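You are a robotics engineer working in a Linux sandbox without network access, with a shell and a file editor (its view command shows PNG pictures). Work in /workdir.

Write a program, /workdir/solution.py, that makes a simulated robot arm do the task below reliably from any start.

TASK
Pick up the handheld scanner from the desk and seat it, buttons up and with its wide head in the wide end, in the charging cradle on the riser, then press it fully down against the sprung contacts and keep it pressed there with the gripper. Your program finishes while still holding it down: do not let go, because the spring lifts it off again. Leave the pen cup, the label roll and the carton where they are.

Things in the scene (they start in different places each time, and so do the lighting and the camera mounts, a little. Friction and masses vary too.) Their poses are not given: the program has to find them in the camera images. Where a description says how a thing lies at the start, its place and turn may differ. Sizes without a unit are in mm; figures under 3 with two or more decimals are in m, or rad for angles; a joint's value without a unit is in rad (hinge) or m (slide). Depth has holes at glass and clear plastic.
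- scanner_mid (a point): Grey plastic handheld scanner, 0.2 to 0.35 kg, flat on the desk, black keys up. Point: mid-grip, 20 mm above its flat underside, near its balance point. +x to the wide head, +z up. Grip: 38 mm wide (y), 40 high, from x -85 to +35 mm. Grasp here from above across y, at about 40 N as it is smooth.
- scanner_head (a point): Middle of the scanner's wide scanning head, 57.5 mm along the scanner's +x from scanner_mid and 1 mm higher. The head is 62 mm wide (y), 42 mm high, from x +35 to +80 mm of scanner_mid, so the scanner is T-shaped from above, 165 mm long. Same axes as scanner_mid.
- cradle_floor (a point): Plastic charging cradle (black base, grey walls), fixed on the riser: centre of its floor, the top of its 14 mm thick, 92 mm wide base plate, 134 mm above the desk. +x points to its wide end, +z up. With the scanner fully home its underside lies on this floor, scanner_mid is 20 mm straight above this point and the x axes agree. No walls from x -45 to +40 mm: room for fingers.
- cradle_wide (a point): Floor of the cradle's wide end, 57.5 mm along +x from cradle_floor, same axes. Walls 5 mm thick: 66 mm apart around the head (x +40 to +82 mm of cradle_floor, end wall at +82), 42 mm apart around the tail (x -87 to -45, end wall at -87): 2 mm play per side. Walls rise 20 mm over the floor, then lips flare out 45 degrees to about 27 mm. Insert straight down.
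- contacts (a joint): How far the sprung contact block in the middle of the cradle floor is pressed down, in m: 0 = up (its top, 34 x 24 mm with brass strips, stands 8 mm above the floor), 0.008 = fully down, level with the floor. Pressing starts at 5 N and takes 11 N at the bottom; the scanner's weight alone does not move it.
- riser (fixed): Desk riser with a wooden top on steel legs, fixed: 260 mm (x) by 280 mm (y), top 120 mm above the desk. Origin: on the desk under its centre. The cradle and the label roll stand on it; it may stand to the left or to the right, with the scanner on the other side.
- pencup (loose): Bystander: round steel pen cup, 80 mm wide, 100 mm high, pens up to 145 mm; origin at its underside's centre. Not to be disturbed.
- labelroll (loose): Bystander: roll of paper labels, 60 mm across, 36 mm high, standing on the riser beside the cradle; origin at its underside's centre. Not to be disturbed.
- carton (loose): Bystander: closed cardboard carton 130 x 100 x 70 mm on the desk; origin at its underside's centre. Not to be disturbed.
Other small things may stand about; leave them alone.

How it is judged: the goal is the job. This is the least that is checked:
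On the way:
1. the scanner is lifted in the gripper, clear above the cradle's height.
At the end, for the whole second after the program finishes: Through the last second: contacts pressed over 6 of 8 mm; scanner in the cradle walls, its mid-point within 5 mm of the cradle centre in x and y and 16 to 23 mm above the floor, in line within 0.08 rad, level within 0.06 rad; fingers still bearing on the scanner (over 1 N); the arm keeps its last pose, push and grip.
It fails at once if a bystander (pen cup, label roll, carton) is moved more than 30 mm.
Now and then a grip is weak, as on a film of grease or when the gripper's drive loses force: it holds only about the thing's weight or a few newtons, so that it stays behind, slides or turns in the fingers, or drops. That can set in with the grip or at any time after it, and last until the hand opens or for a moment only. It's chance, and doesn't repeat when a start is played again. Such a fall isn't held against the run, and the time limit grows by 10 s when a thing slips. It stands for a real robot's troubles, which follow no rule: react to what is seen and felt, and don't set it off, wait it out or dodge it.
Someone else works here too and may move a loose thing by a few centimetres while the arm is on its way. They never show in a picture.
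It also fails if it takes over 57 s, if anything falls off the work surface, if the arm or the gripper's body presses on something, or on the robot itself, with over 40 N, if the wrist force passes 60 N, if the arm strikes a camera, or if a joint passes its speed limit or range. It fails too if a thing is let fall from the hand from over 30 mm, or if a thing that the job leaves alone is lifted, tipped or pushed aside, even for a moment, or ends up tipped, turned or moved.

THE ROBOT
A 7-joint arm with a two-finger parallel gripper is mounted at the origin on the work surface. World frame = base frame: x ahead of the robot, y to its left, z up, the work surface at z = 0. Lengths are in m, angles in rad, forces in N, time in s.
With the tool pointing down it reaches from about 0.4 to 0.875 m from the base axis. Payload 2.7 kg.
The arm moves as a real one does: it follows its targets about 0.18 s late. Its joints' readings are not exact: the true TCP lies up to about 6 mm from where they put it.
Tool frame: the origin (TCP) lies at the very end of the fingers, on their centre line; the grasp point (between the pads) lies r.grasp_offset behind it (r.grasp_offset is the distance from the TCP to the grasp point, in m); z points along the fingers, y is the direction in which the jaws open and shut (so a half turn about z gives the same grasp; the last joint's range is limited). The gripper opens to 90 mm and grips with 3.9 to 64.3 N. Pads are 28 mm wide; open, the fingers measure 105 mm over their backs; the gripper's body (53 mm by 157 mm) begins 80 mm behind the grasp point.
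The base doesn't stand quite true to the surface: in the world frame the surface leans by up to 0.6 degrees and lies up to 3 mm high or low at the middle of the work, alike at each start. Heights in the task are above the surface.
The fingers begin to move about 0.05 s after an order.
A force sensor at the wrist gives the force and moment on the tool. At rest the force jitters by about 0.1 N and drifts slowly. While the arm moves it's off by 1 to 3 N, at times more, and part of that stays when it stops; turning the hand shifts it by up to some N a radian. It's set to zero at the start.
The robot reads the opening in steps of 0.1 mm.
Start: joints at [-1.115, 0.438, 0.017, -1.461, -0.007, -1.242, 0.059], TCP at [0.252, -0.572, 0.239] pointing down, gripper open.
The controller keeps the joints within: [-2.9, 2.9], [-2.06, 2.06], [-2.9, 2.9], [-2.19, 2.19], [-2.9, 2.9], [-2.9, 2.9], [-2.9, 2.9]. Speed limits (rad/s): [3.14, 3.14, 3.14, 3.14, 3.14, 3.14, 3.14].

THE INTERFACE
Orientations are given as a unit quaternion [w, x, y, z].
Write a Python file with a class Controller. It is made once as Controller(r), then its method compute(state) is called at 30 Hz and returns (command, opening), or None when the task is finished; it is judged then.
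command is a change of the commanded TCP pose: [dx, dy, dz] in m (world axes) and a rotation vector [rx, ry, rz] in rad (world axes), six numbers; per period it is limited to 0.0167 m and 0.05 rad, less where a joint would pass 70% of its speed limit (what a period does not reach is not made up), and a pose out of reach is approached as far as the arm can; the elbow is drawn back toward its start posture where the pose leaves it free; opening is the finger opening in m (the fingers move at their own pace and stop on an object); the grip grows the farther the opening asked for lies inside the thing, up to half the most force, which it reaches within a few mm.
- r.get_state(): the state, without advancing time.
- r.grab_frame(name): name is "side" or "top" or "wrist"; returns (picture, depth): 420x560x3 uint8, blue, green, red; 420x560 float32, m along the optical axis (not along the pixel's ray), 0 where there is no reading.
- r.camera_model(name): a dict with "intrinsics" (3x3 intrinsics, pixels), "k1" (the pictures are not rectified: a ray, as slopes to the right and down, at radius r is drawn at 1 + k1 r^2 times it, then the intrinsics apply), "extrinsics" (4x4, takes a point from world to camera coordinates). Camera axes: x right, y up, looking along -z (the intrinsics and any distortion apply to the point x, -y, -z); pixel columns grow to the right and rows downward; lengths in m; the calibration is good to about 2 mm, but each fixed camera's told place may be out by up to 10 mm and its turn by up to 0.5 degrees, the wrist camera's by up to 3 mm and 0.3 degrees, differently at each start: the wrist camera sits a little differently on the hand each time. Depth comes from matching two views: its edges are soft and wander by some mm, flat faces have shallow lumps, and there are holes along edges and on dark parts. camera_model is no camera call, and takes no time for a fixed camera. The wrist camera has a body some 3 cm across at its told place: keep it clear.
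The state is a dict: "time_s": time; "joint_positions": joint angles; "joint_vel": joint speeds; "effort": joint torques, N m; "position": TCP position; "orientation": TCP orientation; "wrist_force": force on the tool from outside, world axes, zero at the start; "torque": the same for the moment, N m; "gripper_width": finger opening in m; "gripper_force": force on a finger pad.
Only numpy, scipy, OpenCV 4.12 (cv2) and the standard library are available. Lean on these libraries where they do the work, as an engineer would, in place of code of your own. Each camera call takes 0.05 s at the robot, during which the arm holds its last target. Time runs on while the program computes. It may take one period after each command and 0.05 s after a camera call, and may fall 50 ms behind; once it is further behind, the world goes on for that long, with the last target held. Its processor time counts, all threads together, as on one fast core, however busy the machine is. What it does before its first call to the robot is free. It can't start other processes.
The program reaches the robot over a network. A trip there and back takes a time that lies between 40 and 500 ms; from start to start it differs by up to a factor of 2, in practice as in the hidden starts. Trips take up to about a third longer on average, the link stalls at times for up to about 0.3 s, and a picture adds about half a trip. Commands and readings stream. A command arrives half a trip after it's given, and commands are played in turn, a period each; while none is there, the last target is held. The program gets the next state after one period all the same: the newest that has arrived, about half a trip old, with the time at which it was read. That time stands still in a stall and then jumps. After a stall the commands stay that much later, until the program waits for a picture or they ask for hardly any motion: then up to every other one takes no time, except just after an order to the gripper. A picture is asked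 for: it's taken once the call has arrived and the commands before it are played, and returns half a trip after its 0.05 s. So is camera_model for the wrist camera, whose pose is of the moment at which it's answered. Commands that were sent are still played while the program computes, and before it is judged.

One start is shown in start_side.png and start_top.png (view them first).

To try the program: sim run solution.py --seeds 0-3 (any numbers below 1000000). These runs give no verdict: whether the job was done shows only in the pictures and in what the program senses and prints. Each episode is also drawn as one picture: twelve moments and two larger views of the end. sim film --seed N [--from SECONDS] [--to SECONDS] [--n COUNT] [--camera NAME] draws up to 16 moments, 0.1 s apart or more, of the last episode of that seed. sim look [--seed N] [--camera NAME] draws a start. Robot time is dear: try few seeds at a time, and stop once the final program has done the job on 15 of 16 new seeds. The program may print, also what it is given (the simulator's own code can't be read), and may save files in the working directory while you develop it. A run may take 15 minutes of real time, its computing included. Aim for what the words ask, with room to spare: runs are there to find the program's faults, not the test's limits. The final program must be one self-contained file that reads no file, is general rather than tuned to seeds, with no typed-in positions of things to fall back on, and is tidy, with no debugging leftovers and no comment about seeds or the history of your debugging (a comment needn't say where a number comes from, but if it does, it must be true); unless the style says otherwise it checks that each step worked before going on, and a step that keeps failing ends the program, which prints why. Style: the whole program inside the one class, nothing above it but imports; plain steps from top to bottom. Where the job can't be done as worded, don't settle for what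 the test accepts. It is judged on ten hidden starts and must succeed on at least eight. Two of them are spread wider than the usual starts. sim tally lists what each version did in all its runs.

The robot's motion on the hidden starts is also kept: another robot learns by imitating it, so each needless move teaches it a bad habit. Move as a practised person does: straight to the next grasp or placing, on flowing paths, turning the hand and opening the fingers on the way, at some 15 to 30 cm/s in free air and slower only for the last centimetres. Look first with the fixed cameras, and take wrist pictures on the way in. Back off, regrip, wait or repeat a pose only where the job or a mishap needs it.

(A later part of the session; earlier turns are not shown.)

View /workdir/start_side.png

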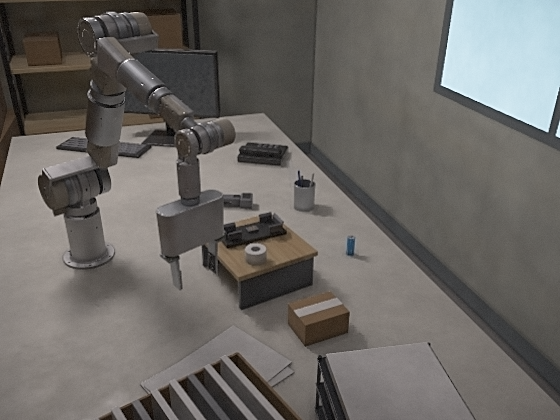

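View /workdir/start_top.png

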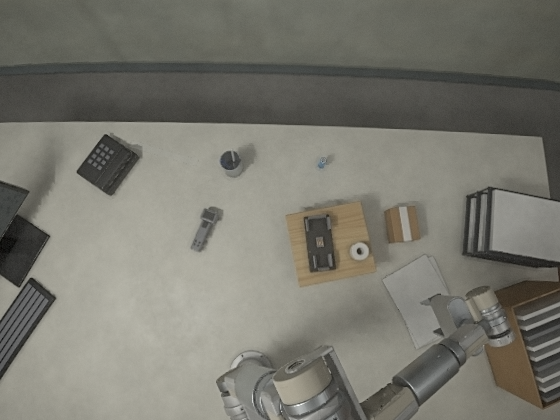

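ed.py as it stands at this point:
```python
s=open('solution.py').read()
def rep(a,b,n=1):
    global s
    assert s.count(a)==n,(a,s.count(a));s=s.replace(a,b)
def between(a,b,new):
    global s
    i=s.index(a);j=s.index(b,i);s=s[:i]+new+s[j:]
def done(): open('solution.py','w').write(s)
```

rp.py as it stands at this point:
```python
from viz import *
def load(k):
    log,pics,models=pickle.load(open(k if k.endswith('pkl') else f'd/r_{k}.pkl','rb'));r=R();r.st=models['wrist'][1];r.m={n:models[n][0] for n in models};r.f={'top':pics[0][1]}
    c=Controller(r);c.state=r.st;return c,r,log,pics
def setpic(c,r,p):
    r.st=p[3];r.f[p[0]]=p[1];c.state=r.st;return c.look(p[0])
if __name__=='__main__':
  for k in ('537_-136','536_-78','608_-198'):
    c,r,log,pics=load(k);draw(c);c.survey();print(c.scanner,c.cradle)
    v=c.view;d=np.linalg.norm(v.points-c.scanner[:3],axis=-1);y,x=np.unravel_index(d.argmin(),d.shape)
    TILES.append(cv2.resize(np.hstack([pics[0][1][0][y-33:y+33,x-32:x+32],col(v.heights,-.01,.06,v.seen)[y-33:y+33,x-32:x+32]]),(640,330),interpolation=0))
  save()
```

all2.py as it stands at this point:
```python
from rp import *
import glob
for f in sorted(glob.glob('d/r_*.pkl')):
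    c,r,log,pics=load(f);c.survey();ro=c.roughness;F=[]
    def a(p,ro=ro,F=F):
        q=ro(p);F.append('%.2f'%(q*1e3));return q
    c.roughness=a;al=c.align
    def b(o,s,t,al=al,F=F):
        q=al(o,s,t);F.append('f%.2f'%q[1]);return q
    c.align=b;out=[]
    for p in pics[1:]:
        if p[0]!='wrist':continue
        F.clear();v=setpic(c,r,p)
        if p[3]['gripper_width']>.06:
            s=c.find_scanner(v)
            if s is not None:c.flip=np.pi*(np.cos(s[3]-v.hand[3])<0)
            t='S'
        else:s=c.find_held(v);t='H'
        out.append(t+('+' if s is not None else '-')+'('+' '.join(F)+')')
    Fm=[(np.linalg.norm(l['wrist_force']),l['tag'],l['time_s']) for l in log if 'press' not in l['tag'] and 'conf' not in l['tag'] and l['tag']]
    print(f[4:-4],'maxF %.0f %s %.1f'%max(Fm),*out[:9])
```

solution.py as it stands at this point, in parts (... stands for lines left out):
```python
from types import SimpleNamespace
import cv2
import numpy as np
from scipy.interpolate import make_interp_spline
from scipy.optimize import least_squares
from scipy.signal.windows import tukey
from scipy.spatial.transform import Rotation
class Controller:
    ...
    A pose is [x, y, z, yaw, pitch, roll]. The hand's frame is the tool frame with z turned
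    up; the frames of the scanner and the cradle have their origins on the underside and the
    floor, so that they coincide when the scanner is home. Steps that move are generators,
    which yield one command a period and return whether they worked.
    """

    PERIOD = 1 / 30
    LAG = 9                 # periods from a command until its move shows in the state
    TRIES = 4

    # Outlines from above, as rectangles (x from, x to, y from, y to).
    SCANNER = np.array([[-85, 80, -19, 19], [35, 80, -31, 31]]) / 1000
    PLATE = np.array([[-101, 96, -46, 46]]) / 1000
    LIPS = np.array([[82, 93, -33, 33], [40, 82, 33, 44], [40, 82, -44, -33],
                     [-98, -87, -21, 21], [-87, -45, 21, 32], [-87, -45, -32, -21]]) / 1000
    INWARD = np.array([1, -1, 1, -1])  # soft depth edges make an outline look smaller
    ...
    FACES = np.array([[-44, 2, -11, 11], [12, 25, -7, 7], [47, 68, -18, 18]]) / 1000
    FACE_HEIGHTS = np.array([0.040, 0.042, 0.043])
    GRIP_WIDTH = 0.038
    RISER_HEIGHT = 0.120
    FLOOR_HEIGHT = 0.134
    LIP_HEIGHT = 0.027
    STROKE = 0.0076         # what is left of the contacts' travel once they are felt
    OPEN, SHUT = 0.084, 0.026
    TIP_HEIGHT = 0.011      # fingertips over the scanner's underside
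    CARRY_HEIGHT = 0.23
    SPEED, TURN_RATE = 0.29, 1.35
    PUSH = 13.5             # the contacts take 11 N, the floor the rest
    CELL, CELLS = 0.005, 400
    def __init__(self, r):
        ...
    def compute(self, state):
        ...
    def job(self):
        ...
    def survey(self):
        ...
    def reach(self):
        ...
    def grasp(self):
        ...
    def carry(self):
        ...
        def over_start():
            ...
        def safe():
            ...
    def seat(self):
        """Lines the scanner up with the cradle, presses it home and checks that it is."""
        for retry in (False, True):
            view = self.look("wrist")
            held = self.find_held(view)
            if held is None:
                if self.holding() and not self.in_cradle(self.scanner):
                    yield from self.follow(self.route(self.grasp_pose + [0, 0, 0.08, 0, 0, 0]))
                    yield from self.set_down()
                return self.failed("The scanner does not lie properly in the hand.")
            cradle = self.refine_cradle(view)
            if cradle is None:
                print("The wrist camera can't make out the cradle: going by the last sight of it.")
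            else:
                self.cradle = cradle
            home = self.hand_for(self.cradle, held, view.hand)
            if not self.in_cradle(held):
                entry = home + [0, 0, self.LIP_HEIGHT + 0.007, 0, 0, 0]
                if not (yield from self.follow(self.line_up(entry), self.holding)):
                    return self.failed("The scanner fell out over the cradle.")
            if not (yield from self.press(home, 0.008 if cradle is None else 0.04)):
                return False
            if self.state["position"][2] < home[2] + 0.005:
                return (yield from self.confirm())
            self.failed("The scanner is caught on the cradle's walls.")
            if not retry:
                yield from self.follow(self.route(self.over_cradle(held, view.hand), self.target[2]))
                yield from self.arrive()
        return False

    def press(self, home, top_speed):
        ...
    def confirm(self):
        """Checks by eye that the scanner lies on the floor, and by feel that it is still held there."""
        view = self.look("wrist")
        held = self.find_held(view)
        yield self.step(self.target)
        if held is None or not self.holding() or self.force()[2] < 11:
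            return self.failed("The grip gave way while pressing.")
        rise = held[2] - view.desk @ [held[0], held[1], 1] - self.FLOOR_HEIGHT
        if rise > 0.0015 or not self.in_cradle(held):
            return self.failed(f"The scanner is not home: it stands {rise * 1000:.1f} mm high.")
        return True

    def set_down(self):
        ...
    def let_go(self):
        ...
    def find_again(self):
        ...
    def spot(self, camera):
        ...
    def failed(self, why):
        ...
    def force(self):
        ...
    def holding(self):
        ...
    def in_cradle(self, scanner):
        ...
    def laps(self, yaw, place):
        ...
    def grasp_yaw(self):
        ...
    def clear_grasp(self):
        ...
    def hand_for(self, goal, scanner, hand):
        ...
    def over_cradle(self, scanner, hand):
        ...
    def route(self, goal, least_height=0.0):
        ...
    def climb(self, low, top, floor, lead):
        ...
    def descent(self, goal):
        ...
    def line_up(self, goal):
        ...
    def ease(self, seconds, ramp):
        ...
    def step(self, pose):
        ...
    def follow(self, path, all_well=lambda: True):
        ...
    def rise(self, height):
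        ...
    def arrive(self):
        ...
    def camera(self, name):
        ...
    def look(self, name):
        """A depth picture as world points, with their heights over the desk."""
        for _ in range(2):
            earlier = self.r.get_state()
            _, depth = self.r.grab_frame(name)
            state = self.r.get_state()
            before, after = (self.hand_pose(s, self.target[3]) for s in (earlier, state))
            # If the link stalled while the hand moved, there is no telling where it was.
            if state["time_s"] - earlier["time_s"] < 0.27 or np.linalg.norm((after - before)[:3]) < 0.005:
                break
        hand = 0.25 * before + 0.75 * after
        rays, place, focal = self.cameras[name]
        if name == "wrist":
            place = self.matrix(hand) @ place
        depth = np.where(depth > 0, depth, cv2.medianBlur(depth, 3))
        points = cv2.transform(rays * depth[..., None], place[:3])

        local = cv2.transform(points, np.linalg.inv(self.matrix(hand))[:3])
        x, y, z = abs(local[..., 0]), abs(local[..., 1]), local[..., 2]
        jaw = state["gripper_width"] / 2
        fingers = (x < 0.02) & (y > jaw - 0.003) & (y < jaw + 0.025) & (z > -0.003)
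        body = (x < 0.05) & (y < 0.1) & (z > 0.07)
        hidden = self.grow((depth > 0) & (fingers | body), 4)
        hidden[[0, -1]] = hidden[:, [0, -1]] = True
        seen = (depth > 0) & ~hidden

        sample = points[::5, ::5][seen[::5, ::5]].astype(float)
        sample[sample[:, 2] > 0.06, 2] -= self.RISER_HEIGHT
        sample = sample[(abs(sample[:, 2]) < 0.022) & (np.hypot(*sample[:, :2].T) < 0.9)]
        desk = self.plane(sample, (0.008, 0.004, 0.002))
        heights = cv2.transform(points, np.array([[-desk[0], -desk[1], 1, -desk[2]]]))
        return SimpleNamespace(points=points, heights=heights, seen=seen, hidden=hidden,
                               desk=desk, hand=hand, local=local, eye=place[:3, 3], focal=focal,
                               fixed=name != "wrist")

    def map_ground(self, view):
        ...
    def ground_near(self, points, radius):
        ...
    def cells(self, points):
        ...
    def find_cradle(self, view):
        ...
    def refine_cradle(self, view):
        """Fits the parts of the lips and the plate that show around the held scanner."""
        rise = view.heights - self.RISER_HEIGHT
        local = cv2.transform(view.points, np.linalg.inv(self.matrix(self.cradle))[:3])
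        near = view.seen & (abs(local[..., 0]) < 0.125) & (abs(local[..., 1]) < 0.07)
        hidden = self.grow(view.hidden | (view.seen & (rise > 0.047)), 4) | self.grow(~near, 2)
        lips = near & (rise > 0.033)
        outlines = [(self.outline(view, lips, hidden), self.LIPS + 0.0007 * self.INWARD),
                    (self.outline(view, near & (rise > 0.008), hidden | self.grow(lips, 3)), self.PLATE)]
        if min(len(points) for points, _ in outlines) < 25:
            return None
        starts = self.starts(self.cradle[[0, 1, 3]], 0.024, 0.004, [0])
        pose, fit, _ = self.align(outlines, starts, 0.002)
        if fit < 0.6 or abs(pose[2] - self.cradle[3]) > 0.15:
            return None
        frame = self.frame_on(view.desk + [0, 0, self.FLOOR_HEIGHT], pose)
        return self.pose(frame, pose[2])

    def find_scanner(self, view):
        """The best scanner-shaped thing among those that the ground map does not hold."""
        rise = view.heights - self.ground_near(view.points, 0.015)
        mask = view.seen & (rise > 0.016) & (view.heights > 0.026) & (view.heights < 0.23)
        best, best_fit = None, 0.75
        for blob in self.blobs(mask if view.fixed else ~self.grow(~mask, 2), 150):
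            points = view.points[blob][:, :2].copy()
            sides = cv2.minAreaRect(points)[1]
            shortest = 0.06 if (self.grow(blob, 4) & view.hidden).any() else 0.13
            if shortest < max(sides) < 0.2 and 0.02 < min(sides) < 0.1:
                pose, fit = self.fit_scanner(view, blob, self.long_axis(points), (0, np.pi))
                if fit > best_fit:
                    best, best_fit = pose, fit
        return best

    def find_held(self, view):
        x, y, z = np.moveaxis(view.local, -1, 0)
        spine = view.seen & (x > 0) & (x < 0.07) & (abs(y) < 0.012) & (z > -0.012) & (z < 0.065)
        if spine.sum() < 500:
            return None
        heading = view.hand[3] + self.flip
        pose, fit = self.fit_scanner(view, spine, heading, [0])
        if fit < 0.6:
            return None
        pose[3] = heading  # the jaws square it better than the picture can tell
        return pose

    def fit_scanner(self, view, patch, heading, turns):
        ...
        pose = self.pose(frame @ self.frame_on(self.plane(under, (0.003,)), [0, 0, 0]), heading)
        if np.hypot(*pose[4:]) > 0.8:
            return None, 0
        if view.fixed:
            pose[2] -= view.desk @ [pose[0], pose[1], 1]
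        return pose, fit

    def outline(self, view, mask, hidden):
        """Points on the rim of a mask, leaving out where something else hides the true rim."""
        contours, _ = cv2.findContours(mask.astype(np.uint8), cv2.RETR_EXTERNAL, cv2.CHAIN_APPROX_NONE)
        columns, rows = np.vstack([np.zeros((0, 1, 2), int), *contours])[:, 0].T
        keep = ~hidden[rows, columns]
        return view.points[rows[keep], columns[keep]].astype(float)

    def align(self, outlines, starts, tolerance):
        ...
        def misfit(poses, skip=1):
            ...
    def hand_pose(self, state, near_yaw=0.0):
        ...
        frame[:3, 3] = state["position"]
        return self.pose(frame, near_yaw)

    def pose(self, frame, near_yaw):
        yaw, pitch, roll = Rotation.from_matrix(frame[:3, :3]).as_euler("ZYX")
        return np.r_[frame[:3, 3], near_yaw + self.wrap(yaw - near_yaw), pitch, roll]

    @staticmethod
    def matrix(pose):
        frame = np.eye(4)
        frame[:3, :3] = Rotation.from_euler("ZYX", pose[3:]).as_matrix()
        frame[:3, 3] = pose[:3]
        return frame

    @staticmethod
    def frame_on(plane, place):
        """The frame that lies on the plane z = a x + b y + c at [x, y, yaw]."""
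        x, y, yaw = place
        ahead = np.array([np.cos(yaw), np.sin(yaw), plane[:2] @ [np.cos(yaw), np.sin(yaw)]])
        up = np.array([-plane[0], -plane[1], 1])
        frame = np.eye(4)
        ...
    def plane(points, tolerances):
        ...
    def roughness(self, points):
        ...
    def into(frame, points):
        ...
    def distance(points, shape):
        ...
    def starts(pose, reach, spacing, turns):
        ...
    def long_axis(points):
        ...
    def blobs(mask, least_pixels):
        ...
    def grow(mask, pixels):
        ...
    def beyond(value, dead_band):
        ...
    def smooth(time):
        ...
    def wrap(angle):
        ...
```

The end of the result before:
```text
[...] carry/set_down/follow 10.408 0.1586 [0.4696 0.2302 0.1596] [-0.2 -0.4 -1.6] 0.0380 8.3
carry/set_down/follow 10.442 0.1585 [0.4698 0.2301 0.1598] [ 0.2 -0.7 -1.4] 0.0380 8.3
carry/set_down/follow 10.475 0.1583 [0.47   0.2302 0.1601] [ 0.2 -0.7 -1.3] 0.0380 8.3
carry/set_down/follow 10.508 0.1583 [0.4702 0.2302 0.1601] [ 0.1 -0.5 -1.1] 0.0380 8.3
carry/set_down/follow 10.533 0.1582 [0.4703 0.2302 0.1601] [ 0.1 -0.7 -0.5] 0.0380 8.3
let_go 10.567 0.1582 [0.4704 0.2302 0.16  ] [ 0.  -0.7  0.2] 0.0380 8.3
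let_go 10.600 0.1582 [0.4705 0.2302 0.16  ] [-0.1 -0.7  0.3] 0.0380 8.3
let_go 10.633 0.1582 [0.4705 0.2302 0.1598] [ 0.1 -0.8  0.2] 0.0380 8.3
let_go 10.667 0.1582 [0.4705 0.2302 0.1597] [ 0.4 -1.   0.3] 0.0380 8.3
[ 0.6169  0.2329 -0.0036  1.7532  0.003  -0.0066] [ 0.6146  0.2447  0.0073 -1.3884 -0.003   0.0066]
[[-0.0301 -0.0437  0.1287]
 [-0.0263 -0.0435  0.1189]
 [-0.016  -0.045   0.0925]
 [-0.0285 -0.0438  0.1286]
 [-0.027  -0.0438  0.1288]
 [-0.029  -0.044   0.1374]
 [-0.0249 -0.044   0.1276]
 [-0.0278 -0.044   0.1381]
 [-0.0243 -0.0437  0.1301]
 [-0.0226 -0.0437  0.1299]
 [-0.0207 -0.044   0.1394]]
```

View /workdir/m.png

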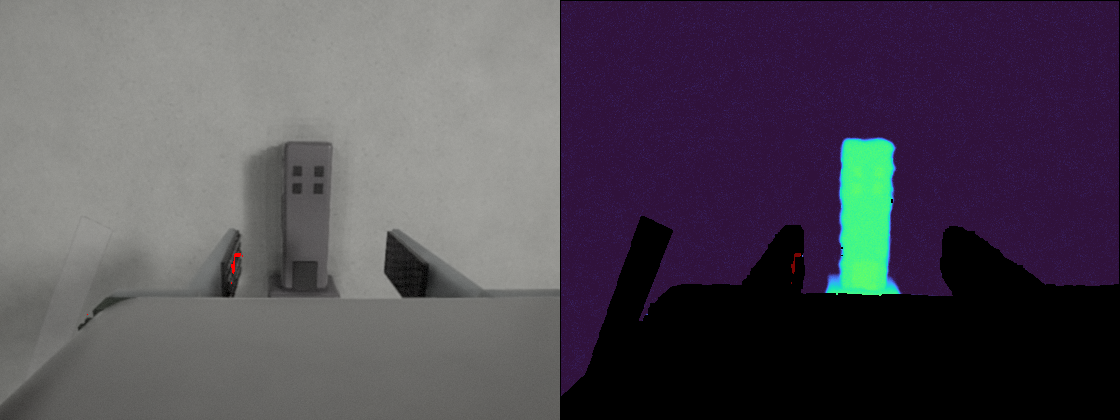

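```bash
cd /workdir; python3 - <<'E'
from ed import *
rep("(y > jaw - 0.003)","(y > 0.8 * jaw)")
rep("LAG = 9                 # periods from a command until its move shows in the state","LAG = 13                # periods from a command until its move is all but made")
rep("""            state = self.r.get_state()
            before""","""            self.state = state = self.r.get_state()
            before""")
rep("""        held = self.find_held(view)
        yield self.step(self.target)
""","""        held = self.find_held(view)
""")
rep("return (yield from self.confirm())","return self.confirm()")
rep("def outline(self, view, mask, hidden):","@staticmethod\n    def outline(view, mask, hidden):")
done()
E
cat solution.py | sed -n 1,330p
```

```text
from types import SimpleNamespace

import cv2
import numpy as np
from scipy.interpolate import make_interp_spline
from scipy.optimize import least_squares
from scipy.signal.windows import tukey
from scipy.spatial.transform import Rotation


class Controller:
    """Seats the scanner in its cradle and holds it down.

    A pose is [x, y, z, yaw, pitch, roll]. The hand's frame is the tool frame with z turned
    up; the frames of the scanner and the cradle have their origins on the underside and the
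    floor, so that they coincide when the scanner is home. Steps that move are generators,
    which yield one command a period and return whether they worked.
    """

    PERIOD = 1 / 30
    LAG = 13                # periods from a command until its move is all but made
    TRIES = 4

    # Outlines from above, as rectangles (x from, x to, y from, y to).
    SCANNER = np.array([[-85, 80, -19, 19], [35, 80, -31, 31]]) / 1000
    PLATE = np.array([[-101, 96, -46, 46]]) / 1000
    LIPS = np.array([[82, 93, -33, 33], [40, 82, 33, 44], [40, 82, -44, -33],
                     [-98, -87, -21, 21], [-87, -45, 21, 32], [-87, -45, -32, -21]]) / 1000
    INWARD = np.array([1, -1, 1, -1])  # soft depth edges make an outline look smaller
    # Flat patches of the scanner's top, and their heights.
    FACES = np.array([[-44, 2, -11, 11], [12, 25, -7, 7], [47, 68, -18, 18]]) / 1000
    FACE_HEIGHTS = np.array([0.040, 0.042, 0.043])
    GRIP_WIDTH = 0.038
    RISER_HEIGHT = 0.120
    FLOOR_HEIGHT = 0.134
    LIP_HEIGHT = 0.027
    STROKE = 0.0076         # what is left of the contacts' travel once they are felt

    OPEN, SHUT = 0.084, 0.026
    TIP_HEIGHT = 0.011      # fingertips over the scanner's underside
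    CARRY_HEIGHT = 0.23
    SPEED, TURN_RATE = 0.29, 1.35
    PUSH = 13.5             # the contacts take 11 N, the floor the rest
    CELL, CELLS = 0.005, 400

    def __init__(self, r):
        self.r = r
        self.opening = self.OPEN
        self.tare = np.zeros(3)
        self.flip = 0.0  # the scanner's yaw in the hand: none or a half turn
        self.steps = self.job()

    def compute(self, state):
        self.state = state
        command = next(self.steps, None)
        return None if command is None else (command, self.opening)

    # ---------------------------------------------------------------- the job

    def job(self):
        if not self.survey():
            return
        for _ in range(self.TRIES):
            if ((yield from self.reach()) and (yield from self.grasp())
                    and (yield from self.carry()) and (yield from self.seat())):
                print("The scanner is home and held down.")
                return
            yield from self.let_go()
            if not (yield from self.find_again()):
                return
        print(f"Stopping: the scanner is not home after {self.TRIES} tries.")

    def survey(self):
        """Finds the cradle, the scanner and what stands in the way, with the top camera."""
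        self.target = self.hand_pose(self.state)
        self.cameras = {name: self.camera(name) for name in ("top", "wrist")}
        self.ground = np.zeros((self.CELLS, self.CELLS), np.float32)
        for _ in range(3):
            found = self.spot("top")
            self.cradle = self.find_cradle(self.view)
            if found and self.cradle is not None:
                self.map_ground(self.view)
                return True
        return self.failed(f"Stopping: the top camera shows no {'cradle' if found else 'scanner'}.")

    def reach(self):
        """Brings the open hand over the scanner and looks at it from there."""
        offset = self.scanner - self.target
        if (not self.view.fixed and np.hypot(*offset[:2]) < 0.012 and offset[2] > -0.12
                and abs(self.wrap(offset[3] - self.flip)) < 0.15):
            return True  # after a slip the hand may be there already, with a fresh picture
        if offset[2] > -0.065:
            yield from self.rise(offset[2] + 0.075)
        hover = np.r_[self.scanner[:3], self.grasp_yaw(), 0, 0]
        hover[2] = max(hover[2] + 0.095, self.ground_near(hover[None], 0.065)[0] + 0.025)
        yield from self.follow(self.route(hover))
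        yield from self.arrive()
        return self.spot("wrist") or self.failed("The scanner is not under the hand.")

    def grasp(self):
        goal = self.clear_grasp()
        if goal is None:
            return self.failed("There is no room for the hand around the scanner.")
        self.tare = self.state["wrist_force"]
        path = self.descent(goal)
        if not (yield from self.follow(path[:-3], lambda: self.force()[2] < 7)):
            yield from self.rise(0.03)
            return self.failed("The fingers met something on the way down.")
        self.opening = self.SHUT
        yield from self.follow(path[-3:])
        firm = 0
        for _ in range(45):
            square = abs(self.state["gripper_width"] - self.GRIP_WIDTH) < 0.0013
            firm = firm + 1 if square and self.state["gripper_force"] > 25 else 0
            if firm == 3:
                self.grasp_pose = self.target.copy()
                return True
            yield self.step(self.target)
        return self.failed("The fingers have no firm grip across the scanner's width.")

    def carry(self):
        """Lifts the scanner and takes it over the cradle."""
        if self.in_cradle(self.scanner):
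            return True

        def over_start():
            return np.linalg.norm(self.state["position"] - self.grasp_pose[:3]) < 0.04

        def safe():
            return self.holding() and (self.state["gripper_force"] > 25 or not over_start())

        path = self.route(self.over_cradle(self.scanner, self.target), self.CARRY_HEIGHT)
        if not (yield from self.follow(path, safe)):
            if self.holding():
                yield from self.set_down()
            return self.failed("The grip gave way while carrying.")
        yield from self.arrive()
        self.tare = self.state["wrist_force"]
        return True

    def seat(self):
        """Lines the scanner up with the cradle, presses it home and checks that it is."""
        for retry in (False, True):
            view = self.look("wrist")
            held = self.find_held(view)
            if held is None:
                if self.holding() and not self.in_cradle(self.scanner):
                    yield from self.follow(self.route(self.grasp_pose + [0, 0, 0.08, 0, 0, 0]))
                    yield from self.set_down()
                return self.failed("The scanner does not lie properly in the hand.")
            cradle = self.refine_cradle(view)
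            if cradle is None:
                print("The wrist camera can't make out the cradle: going by the last sight of it.")
            else:
                self.cradle = cradle
            home = self.hand_for(self.cradle, held, view.hand)
            if not self.in_cradle(held):
                entry = home + [0, 0, self.LIP_HEIGHT + 0.007, 0, 0, 0]
                if not (yield from self.follow(self.line_up(entry), self.holding)):
                    return self.failed("The scanner fell out over the cradle.")
            if not (yield from self.press(home, 0.008 if cradle is None else 0.04)):
                return False
            if self.state["position"][2] < home[2] + 0.005:
                return self.confirm()
            self.failed("The scanner is caught on the cradle's walls.")
            if not retry:
                yield from self.follow(self.route(self.over_cradle(held, view.hand), self.target[2]))
                yield from self.arrive()
        return False

    def press(self, home, top_speed):
        """Goes down until the push is reached and stays, giving way sideways to the walls."""
        bottom = home[2]
        touched = self.state["position"][2] < bottom + 0.012
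        sent = [self.target[2]] * self.LAG
        steady = 0
        for _ in range(300):
            force, height = self.force(), self.state["position"][2]
            if (not self.holding() or height < self.cradle[2] + 0.004
                    or (height < bottom - 0.001 and force[2] < 5)):
                return self.failed("The scanner slid in the fingers.")
            steady = steady + 1 if force[2] > self.PUSH else 0
            if steady == 8:
                return True
            if height > home[2] + self.LIP_HEIGHT + 0.005 and force[2] < 5:
                self.tare = self.tare + 0.2 * force  # still in free air
            on_walls = height > home[2] + 0.012
            if not (touched or on_walls) and force[2] > 3:
                touched = True
                bottom += np.clip(height - self.STROKE - bottom, -0.002, 0.002)

            # The floor is hard, so it is met at a creep, counting the moves still under way.
            to_go = height - (sent[-self.LAG] - sent[-1]) - bottom
            speed = np.clip(4.5 * to_go, 0.002 if to_go > -0.002 else 0.003, top_speed)
            goal = self.target.copy()
            if force[2] < self.PUSH:
                goal[2] -= speed * self.PERIOD
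            # The stiff arm pushes as hard as its target leads, so the lead is kept short.
            lead = 0.005 if on_walls and force[2] > 5 else 0.013
            if force[2] > self.PUSH + 3:
                lead = 0.0013
            goal[2] = max(goal[2], min(height - lead, self.target[2] + 0.01))
            if height > home[2] + 0.008:
                goal[:2] += 0.0007 * self.beyond(force[:2], 2.5) * self.PERIOD
                goal[3] += 0.05 * self.beyond(self.state["torque"][2], 0.12) * self.PERIOD
            sent.append(goal[2])
            yield self.step(goal)
        return self.failed("The push was not reached.")

    def confirm(self):
        """Checks by eye that the scanner lies on the floor, and by feel that it is still held there."""
        view = self.look("wrist")
        held = self.find_held(view)
        if held is None or not self.holding() or self.force()[2] < 11:
            return self.failed("The grip gave way while pressing.")
        rise = held[2] - view.desk @ [held[0], held[1], 1] - self.FLOOR_HEIGHT
        if rise > 0.0015 or not self.in_cradle(held):
            return self.failed(f"The scanner is not home: it stands {rise * 1000:.1f} mm high.")
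        return True

    def set_down(self):
        """Lowers a badly held scanner where it was picked up, until it rests."""
        path = self.descent(self.grasp_pose)
        yield from self.follow(path, lambda: self.holding() and self.force()[2] < 4)
        yield from self.arrive()

    def let_go(self):
        """Opens the hand, which also gives a scanner that fell the time to come to rest."""
        self.opening = self.OPEN
        if self.force()[2] > 4:
            yield self.step(self.target + [0, 0, 0.005, 0, 0, 0])
        for _ in range(30):
            if self.state["gripper_width"] > self.OPEN - 0.005:
                break
            yield self.step(self.target)

    def find_again(self):
        """Looks for a scanner that has slipped or was moved; if need be, from further off."""
        for _ in range(3):
            if self.spot("wrist") or self.spot("top"):
                return True
            bearing = np.arctan2(self.target[1], self.target[0])
            bearing += -0.5 if bearing > -0.3 else 0.9
            yield from self.rise(max(0.2 - self.target[2], 0.02))
            aside = [0.45 * np.cos(bearing), 0.45 * np.sin(bearing), 0.28, bearing, 0, 0]
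            yield from self.follow(self.route(np.array(aside)))
            yield from self.arrive()
        return self.failed("Stopping: the scanner is nowhere to be seen with its keys up.")

    def spot(self, camera):
        self.view = self.look(camera)
        found = self.find_scanner(self.view)
        if found is not None:
            self.scanner = found
        return found is not None

    def failed(self, why):
        print(f"{self.state['time_s']:.1f} s: {why}")
        return False

    # ---------------------------------------------------------------- feeling

    def force(self):
        return self.state["wrist_force"] - self.tare

    def holding(self):
        return (abs(self.state["gripper_width"] - self.GRIP_WIDTH) < 0.004
                and self.state["gripper_force"] > 0.5)

    def in_cradle(self, scanner):
        offset = scanner - self.cradle
        return (np.hypot(*offset[:2]) < 0.008 and offset[2] < 0.016
                and abs(self.wrap(offset[3])) < 0.08)

    # ---------------------------------------------------------------- planning

    def laps(self, yaw, place):
        """The hand's ways to take a yaw at a place, each with a cost for nearing the wrist's stop."""
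        bearing = np.arctan2(place[1], place[0])
        twists = self.wrap(yaw - bearing) + np.array([-2 * np.pi, 0, 2 * np.pi])
        return list(zip(bearing + twists, 14 * np.maximum(abs(twists) - 2.6, 0)))

    def grasp_yaw(self):
        """Of the two ways round to hold the scanner, takes the one that turns the wrist least."""
        return min((abs(pick - self.target[3]) + abs(place - pick) + strain + more_strain, pick)
                   for flip in (0, np.pi)
                   for pick, strain in self.laps(self.scanner[3] + flip, self.scanner)
                   for place, more_strain in self.laps(self.cradle[3] + flip, self.cradle))[1]

    def clear_grasp(self):
        """The grasp nearest to a square one at mid-grip that leaves room for fingers and body."""
        scanner = self.matrix(self.scanner)
        points = self.view.points[::3, ::3][self.view.seen[::3, ::3]]
        local = self.into(scanner, points)
        points = points[(local[:, 2] > 0.006) & (self.distance(local, self.SCANNER) > 0.013)]
        self.flip = np.pi * (np.cos(self.scanner[3] - self.target[3]) < 0)
        for lean in (0, 0.15, -0.15, 0.3, -0.3):
            for shift in (0, -0.012, 0.012, -0.024):
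                tip = self.TIP_HEIGHT + 0.025 * abs(lean)
                hand = scanner @ self.matrix([shift, 0.03 * lean, tip, self.flip, 0, 0])
                hand[:3, :3] = Rotation.from_rotvec(lean * scanner[:3, 0]).as_matrix() @ hand[:3, :3]
                x, y, z = self.into(hand, points).T
                fingers = (abs(x) < 0.018) & (abs(y) < self.OPEN / 2 + 0.013) & (z > -0.003)
                body = (abs(x) < 0.032) & (abs(y) < 0.084) & (z > 0.087)
                if np.count_nonzero(fingers | body) < 4:
                    return self.pose(hand, self.target[3])
        return None

    def hand_for(self, goal, scanner, hand):
        """Where the hand must go to take the scanner that it holds to the goal."""
        frame = self.matrix(goal) @ np.linalg.inv(self.matrix(scanner)) @ self.matrix(hand)
        return self.pose(frame, hand[3])

    def over_cradle(self, scanner, hand):
        """Above the cradle and a little short of it, so that the far lip stays in view."""
        pose = self.hand_for(self.cradle, scanner, hand)
        pose[3] = min((abs(yaw - hand[3]) + strain, yaw) for yaw, strain in self.laps(pose[3], pose))[1]
        pose[:3] += [-0.015 * np.cos(pose[3]), -0.015 * np.sin(pose[3]), 0.058]
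        return pose

    def route(self, goal, least_height=0.0):
        """One flowing path: up, across and down, overlapping as far as the ground allows."""
        start = self.target
        way = goal - start
        swing = way[3] - self.wrap(np.arctan2(goal[1], goal[0]) - np.arctan2(start[1], start[0]))
        share = self.ease(max(np.hypot(*way[:2]) / self.SPEED, abs(way[3]) / self.TURN_RATE,
                              abs(swing) / 1.6, np.hypot(*way[4:]) / 0.6), 0.45)
        across = start + share[:, None] * way
        middle = (start[:2] + goal[:2]) / 2
        bulge = max(0.40 / np.hypot(*middle) - 1, 0) * middle  # stays out of the base's reach
```

```bash
cd /workdir; python3 - <<'E'
from ed import *
between("        mask = view.seen & (rise > 0.016)","    def find_held",'''        raised = view.seen & (rise > 0.016) & (view.heights > 0.026)
        if not view.fixed:
            raised = ~self.grow(~raised, 2)  # drops the stray points along edges
        best, best_fit = None, 0.75
        for ceiling in (0.23, 0.06):  # the low one parts it from a taller neighbour
            for blob in self.blobs(raised & (view.heights < ceiling), 150):
                points = view.points[blob][:, :2].copy()
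                sides = cv2.minAreaRect(points)[1]
                shortest = 0.06 if (self.grow(blob, 4) & view.hidden).any() else 0.13
                if shortest < max(sides) < 0.2 and 0.02 < min(sides) < 0.1:
                    pose, fit = self.fit_scanner(view, blob, self.long_axis(points), (0, np.pi))
                    if fit > best_fit:
                        best, best_fit = pose, fit
            if best is not None:
                break
        return best

''')
rep("    CELL, CELLS = 0.005, 400\n","    CELL, CELLS = 0.005, 400  # the ground map's grid\n")
done()
E
cat > chk.py <<'E'
from rp import *
import glob
M=[];FL=[];FIT=[]
for f in sorted(glob.glob('d/r_*.pkl')):
    c,r,log,pics=load(f);assert c.survey();v=c.view
    L=c.into(c.matrix(c.cradle),v.points[v.seen&(v.heights>.144)&(v.heights<.18)]);x,y=L[:,0]+.0025,L[:,1]
    e=[(s*x>.04)&(s*x<.075)&(abs(y)<.05) for s in(1,-1)];M.append((y[e[0]].std()*1e3,y[e[1]].std()*1e3,e[0].sum(),e[1].sum()))
    p=[p for p in pics if p[0]=='wrist' and p[3]['gripper_width']<.05]
    if p:
        v=setpic(c,r,p[0]);a=c.refine_cradle(v);d=None if a is None else (a-c.cradle)[[0,1,3]];c.cradle[3]+=np.pi;FL.append((a is not None,c.refine_cradle(v) is not None))
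        if d is not None:FIT.append(d)
M=np.array(M);print(len(M),M.min(0),M.max(0),(M[:,0]-M[:,1]).min());print(np.array(FL).sum(0),len(FL));print(abs(np.array(FIT)).max(0))
E
python3 chk.py; python3 all2.py | grep -- "[SH]-\|^496\|^506\|^563" | cut -c1-260
```

```text
38 [31.6025 23.5982 42.     52.    ] [39.6537 29.7152 88.     98.    ] 5.831815865031398
[36 26] 36
[0.0119 0.0143 0.0548]
483_-234 maxF 34 let_go 17.3 S+(f1.00 f0.77 0.52 0.65) H+(f1.00 0.48 0.48) S+(f0.84 f1.00 0.48 0.48) S+(f0.86 f1.00 0.52 0.52) S-() S+(f0.77 f1.00 0.45 0.45) S-() S-() S+(f0.57 f1.00 0.53 0.62)
496_-277 maxF 11 find_again/rise/follow 21.9 S+(f0.61 f1.00 0.52 0.61) S-(f0.70 f0.65 1.20 1.22) S-(f0.58 f0.76 1.87 2.06) S-(f0.67 f0.65 1.23 1.27) S-(f0.61 f0.60 1.26 1.30) S-(f0.56 f0.82 1.98 2.17) S-(f0.68 f0.69 1.14 1.18) S-(f0.69 f0.63 1.24 1.29 f0.72 f0
506_300 maxF 27 let_go 37.7 S+(f0.99 f0.58 0.55 0.65) S-(f0.59 f0.68 2.78 2.87 f0.62 f0.73 1.76 1.95) S-(f0.78 f0.66 1.18 1.21 f0.80 f0.88 1.65 1.83) S-(f0.79 f0.59 1.28 1.28) H-(f0.52 2.11 2.28) H-(f0.50 2.15 2.37) S-(f0.64 f0.80 1.15 1.15) H-(f0.47 2.09 2.25
507_-218 maxF 13 grasp 18.2 S+(f1.00 f0.75 0.52 0.67) H-(f0.55 2.27 2.28) H-() S-() S+(f0.56 f0.99 0.53 0.62) H+(f0.99 0.49 0.58) H+(f0.98 0.49 0.57)
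563_181 maxF 7 carry/follow 5.0 S+(f1.00 f0.79 0.51 0.64) S-(f0.65 f0.64 1.77 1.95) S-(f0.68 f0.62 1.79 1.98) S-(f0.67 f0.59 1.72 1.92) S-(f0.76 f0.66 2.55 2.64 f0.70 f0.59 1.83 2.00) S-(f0.65 f0.60 1.79 1.99) S-(f0.67 f0.63 1.78 1.98) S-(f0.75 f0.62 2.00 2.16
569_-192 maxF 34 seat/follow 16.8 S+(f0.99 f0.67 0.53 0.63) S-() S-(f0.70 f0.64 1.00 1.02 f0.92 f0.94 1.62 1.80) H+(f0.85 0.78 0.78) H+(f0.77 0.82 0.82) S-(f0.62 f0.77 1.19 1.19) H+(f0.75 0.89 0.89) H+(f0.83 0.85 0.85) H+(f0.83 0.82 0.82)
```

```bash
cd /workdir; sed -i 's/if fit < 0.6 or abs(pose\[2\]/if fit < 0.75 or abs(pose[2]/' solution.py; sim run solution.py --seeds 100-107
```

```text
seed 100: ran (11.45 s, 0.05 s of it while the program computed)
  peaks (forces smoothed over 0.04 s; joint_speed as a share of its limit): {'wrist_N': 13.98, 'joint_speed': 0.46}
  printed:
    The scanner is home and held down.
seed 101: ran (13.15 s, 0.05 s of it while the program computed)
  peaks (forces smoothed over 0.04 s; joint_speed as a share of its limit): {'wrist_N': 21.94, 'joint_speed': 0.28}
  printed:
    The scanner is home and held down.
seed 102: ran (12.66 s, 0.07 s of it while the program computed)
  peaks (forces smoothed over 0.04 s; joint_speed as a share of its limit): {'wrist_N': 16.52, 'joint_speed': 0.29}; upsets: ['scanner was moved 26 mm at 2.0 s']
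  printed:
    The scanner is home and held down.
seed 103: ran (13.59 s, 0.05 s of it while the program computed)
  peaks (forces smoothed over 0.04 s; joint_speed as a share of its limit): {'wrist_N': 12.64, 'joint_speed': 0.22}; upsets: ['scanner was moved 18 mm at 2.7 s']
  printed:
    The scanner is home and held down.
seed 104: ran (14.23 s, 0.11 s of it while the program computed)
  peaks (forces smoothed over 0.04 s; joint_speed as a share of its limit): {'wrist_N': 12.55, 'joint_speed': 0.34}
  printed:
    The scanner is home and held down.
seed 105: ran (14.88 s, 0.07 s of it while the program computed)
  peaks (forces smoothed over 0.04 s; joint_speed as a share of its limit): {'wrist_N': 19.19, 'joint_speed': 0.14}; upsets: ['scanner was moved 29 mm at 2.1 s']
  printed:
    5.1 s: The grip gave way while carrying.
    The scanner is home and held down.
seed 106: ran (12.9 s, 0.09 s of it while the program computed)
  peaks (forces smoothed over 0.04 s; joint_speed as a share of its limit): {'wrist_N': 22.79, 'joint_speed': 0.26}
  printed:
    The scanner is home and held down.
seed 107: ran (12.12 s, 0.13 s of it while the program computed)
  peaks (forces smoothed over 0.04 s; joint_speed as a share of its limit): {'wrist_N': 15.19, 'joint_speed': 0.25}
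  printed:
    The scanner is home and held down.
seed 100 drawn, picture: /workdir/pics/film_56_100.png
seed 101 drawn, picture: /workdir/pics/film_56_101.png
seed 102 drawn, picture: /workdir/pics/film_56_102.png
seed 103 drawn, picture: /workdir/pics/film_56_103.png
seed 104 drawn, picture: /workdir/pics/film_56_104.png
seed 105 drawn, picture: /workdir/pics/film_56_105.png
seed 106 drawn, picture: /workdir/pics/film_56_106.png
seed 107 drawn, picture: /workdir/pics/film_56_107.png
8 run
```

```bash
cd /workdir; sim run solution.py --seeds 108-115; python3 -c "
import cv2,glob,numpy as np
T=[]
for s in range(100,116):
    I=cv2.imread(sorted(glob.glob(f'pics/film_*_{s}.png'))[-1]);t=np.hstack([I[725:1010,190:470],cv2.resize(I[775:1010,740:1100],(215,140)).repeat(1,0)[:0].reshape(0,0,3)] [:1]).copy()
    t=cv2.resize(t,None,fx=1.5,fy=1.5);cv2.putText(t,str(s),(5,20),0,.7,(0,255,255),2);T.append(t)
cv2.imwrite('m.png',np.vstack([np.hstack(T[i:i+4]) for i in range(0,16,4)]))"
```

View /workdir/m.png

```text
seed 108: ran (13.33 s, 0.06 s of it while the program computed)
  peaks (forces smoothed over 0.04 s; joint_speed as a share of its limit): {'wrist_N': 12.36, 'joint_speed': 0.3}; upsets: ['scanner was moved 27 mm at 1.5 s']
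  printed:
    The scanner is home and held down.
seed 109: ran (13.77 s, 0.13 s of it while the program computed)
  peaks (forces smoothed over 0.04 s; joint_speed as a share of its limit): {'wrist_N': 15.72, 'joint_speed': 0.5}
  printed:
    The scanner is home and held down.
seed 110: ran (13.7 s, 0.14 s of it while the program computed)
  peaks (forces smoothed over 0.04 s; joint_speed as a share of its limit): {'wrist_N': 15.47, 'joint_speed': 0.49}
  printed:
    The scanner is home and held down.
seed 111: ran (12.59 s, 0.19 s of it while the program computed)
  peaks (forces smoothed over 0.04 s; joint_speed as a share of its limit): {'wrist_N': 13.3, 'joint_speed': 0.29}
  printed:
    The scanner is home and held down.
seed 112: ran (12.26 s, 0.06 s of it while the program computed)
  peaks (forces smoothed over 0.04 s; joint_speed as a share of its limit): {'wrist_N': 16.36, 'joint_speed': 0.26}
  printed:
    The scanner is home and held down.
seed 113: ran (12.55 s)
  peaks (forces smoothed over 0.04 s; joint_speed as a share of its limit): {'wrist_N': 15.99, 'joint_speed': 0.44}
  printed:
    The scanner is home and held down.
seed 114: ran (13.8 s, 0.05 s of it while the program computed)
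  peaks (forces smoothed over 0.04 s; joint_speed as a share of its limit): {'wrist_N': 43.95, 'joint_speed': 0.31}
  printed:
    The scanner is home and held down.
seed 115: ran (15.43 s)
  peaks (forces smoothed over 0.04 s; joint_speed as a share of its limit): {'wrist_N': 13.91, 'joint_speed': 0.44}
  printed:
    The scanner is home and held down.
seed 108 drawn, picture: /workdir/pics/film_64_108.png
seed 109 drawn, picture: /workdir/pics/film_64_109.png
seed 110 drawn, picture: /workdir/pics/film_64_110.png
seed 111 drawn, picture: /workdir/pics/film_64_111.png
seed 112 drawn, picture: /workdir/pics/film_64_112.png
seed 113 drawn, picture: /workdir/pics/film_64_113.png
seed 114 drawn, picture: /workdir/pics/film_64_114.png
seed 115 drawn, picture: /workdir/pics/film_64_115.png
8 run
```

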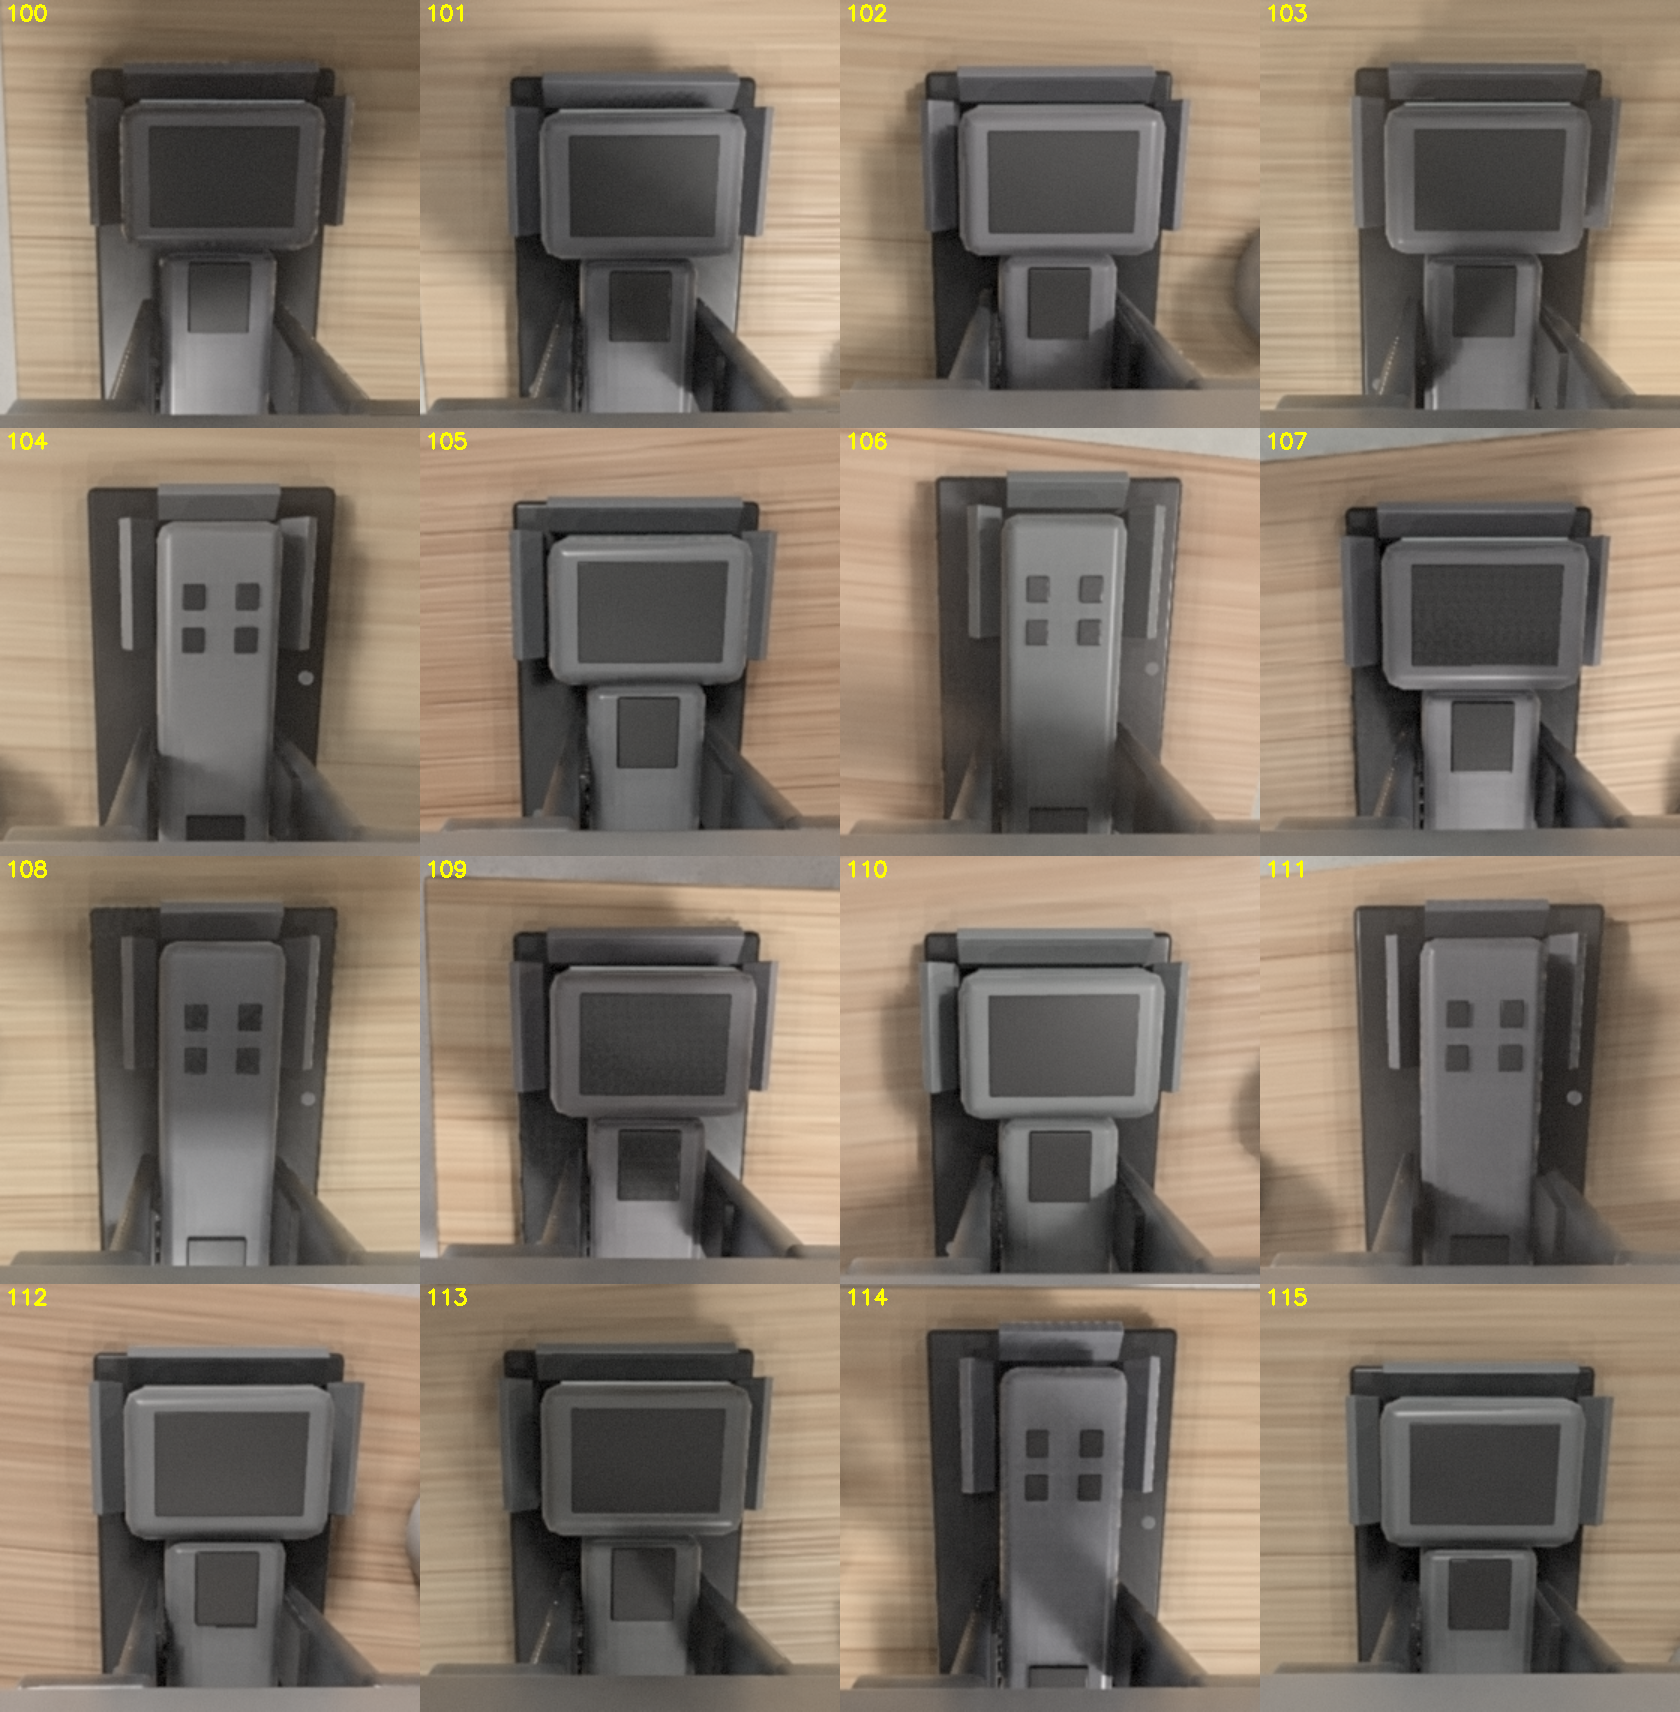

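```bash
cd /workdir; sim film --seed 114 --from 3.5 --to 13.8 --n 16 --camera wrist; cp $(ls -t pics/*.png | head -1) m.png; sim tally solution.py | tail -25; sed -n '330,$p' solution.py | grep -n "#\|print\|open(" ; wc -l solution.py; awk 'length>110' solution.py
```

View /workdir/m.png

```text
picture: /workdir/pics/part_0_114.png
version 1, probe0.py: 6 runs, on seeds 0-5; peak wrist force 0 N, highest fall 0 mm, largest shift of a thing to be left alone 0 mm
version 2, probe1.py: 3 runs, on seeds 1-3; peak wrist force 62 N, highest fall 0 mm, largest shift of a thing to be left alone 0 mm
version 3, probe2.py: 1 runs, on seeds 3; peak wrist force 1 N, highest fall 0 mm, largest shift of a thing to be left alone 0 mm
version 4, dbg.py: 4 runs, on seeds 0-3; peak wrist force 28 N, highest fall 2 mm, largest shift of a thing to be left alone 0 mm
version 5, dbg.py: 8 runs, on seeds 4-11; peak wrist force 43 N, highest fall 0 mm, largest shift of a thing to be left alone 0 mm
version 6, dbg.py: 8 runs, on seeds 9,12-18; peak wrist force 38 N, highest fall 3 mm, largest shift of a thing to be left alone 0 mm
version 7, dbgd.py: 8 runs, on seeds 20-27; peak wrist force 38 N, highest fall 104 mm, largest shift of a thing to be left alone 1 mm
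version 8, dbgd.py: 4 runs, on seeds 22,28-30; peak wrist force 20 N, highest fall 31 mm, largest shift of a thing to be left alone 0 mm
version 9, dbg.py: 6 runs, on seeds 31-36; peak wrist force 38 N, highest fall 0 mm, largest shift of a thing to be left alone 0 mm
version 10, solution.py as it stands: 16 runs, on seeds 100-115; peak wrist force 44 N, highest fall 0 mm, largest shift of a thing to be left alone 0 mm
1:        bulge = max(0.40 / np.hypot(*middle) - 1, 0) * middle  # stays out of the base's reach
56:    # ---------------------------------------------------------------- moving
86:    # ---------------------------------------------------------------- seeing
106:            # If the link stalled while the hand moved, there is no telling where it was.
199:            raised = ~self.grow(~raised, 2)  # drops the stray points along edges
201:        for ceiling in (0.23, 0.06):  # the low one parts it from a taller neighbour
223:        pose[3] = heading  # the jaws square it better than the picture can tell
256:        # Only the side with the keys has this relief; the top camera is too far off to tell.
291:    # ---------------------------------------------------------------- geometry
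707 solution.py
```

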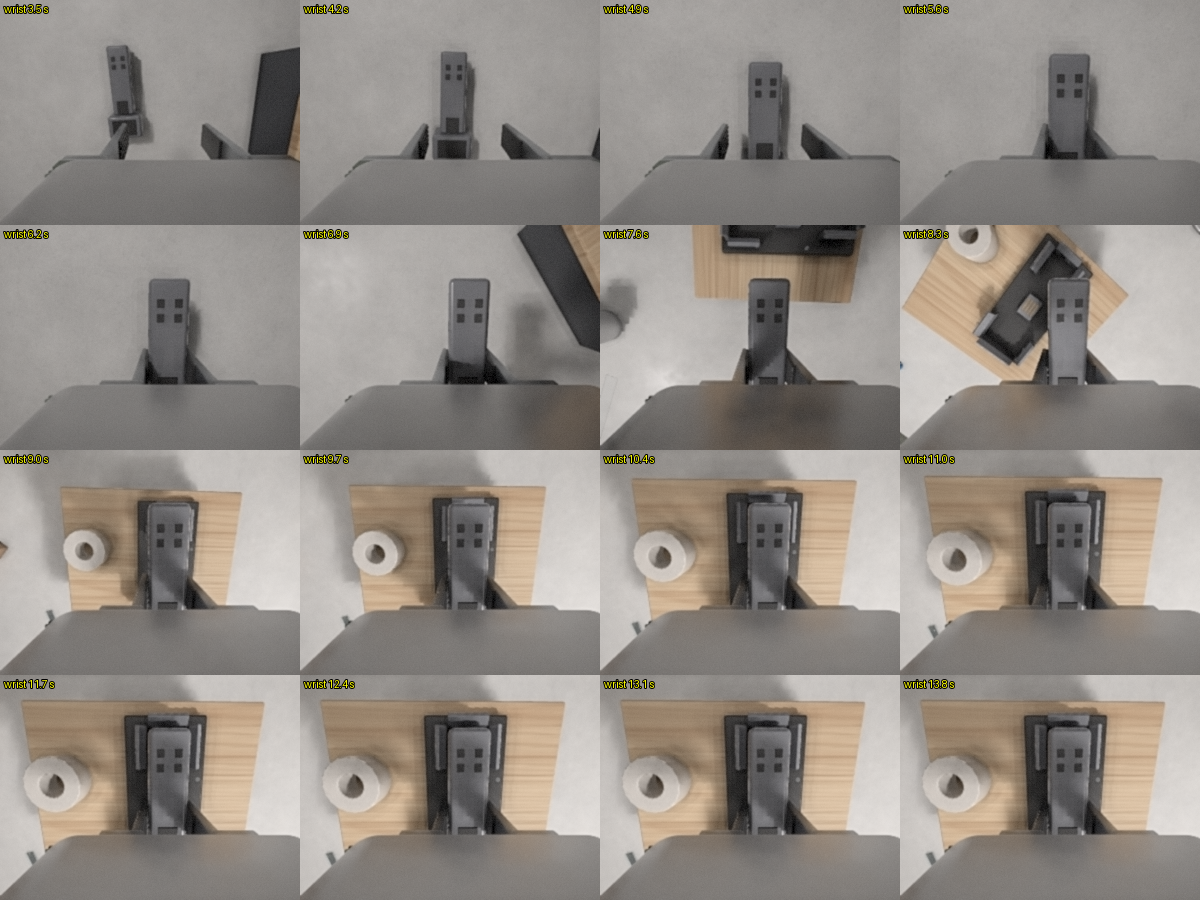

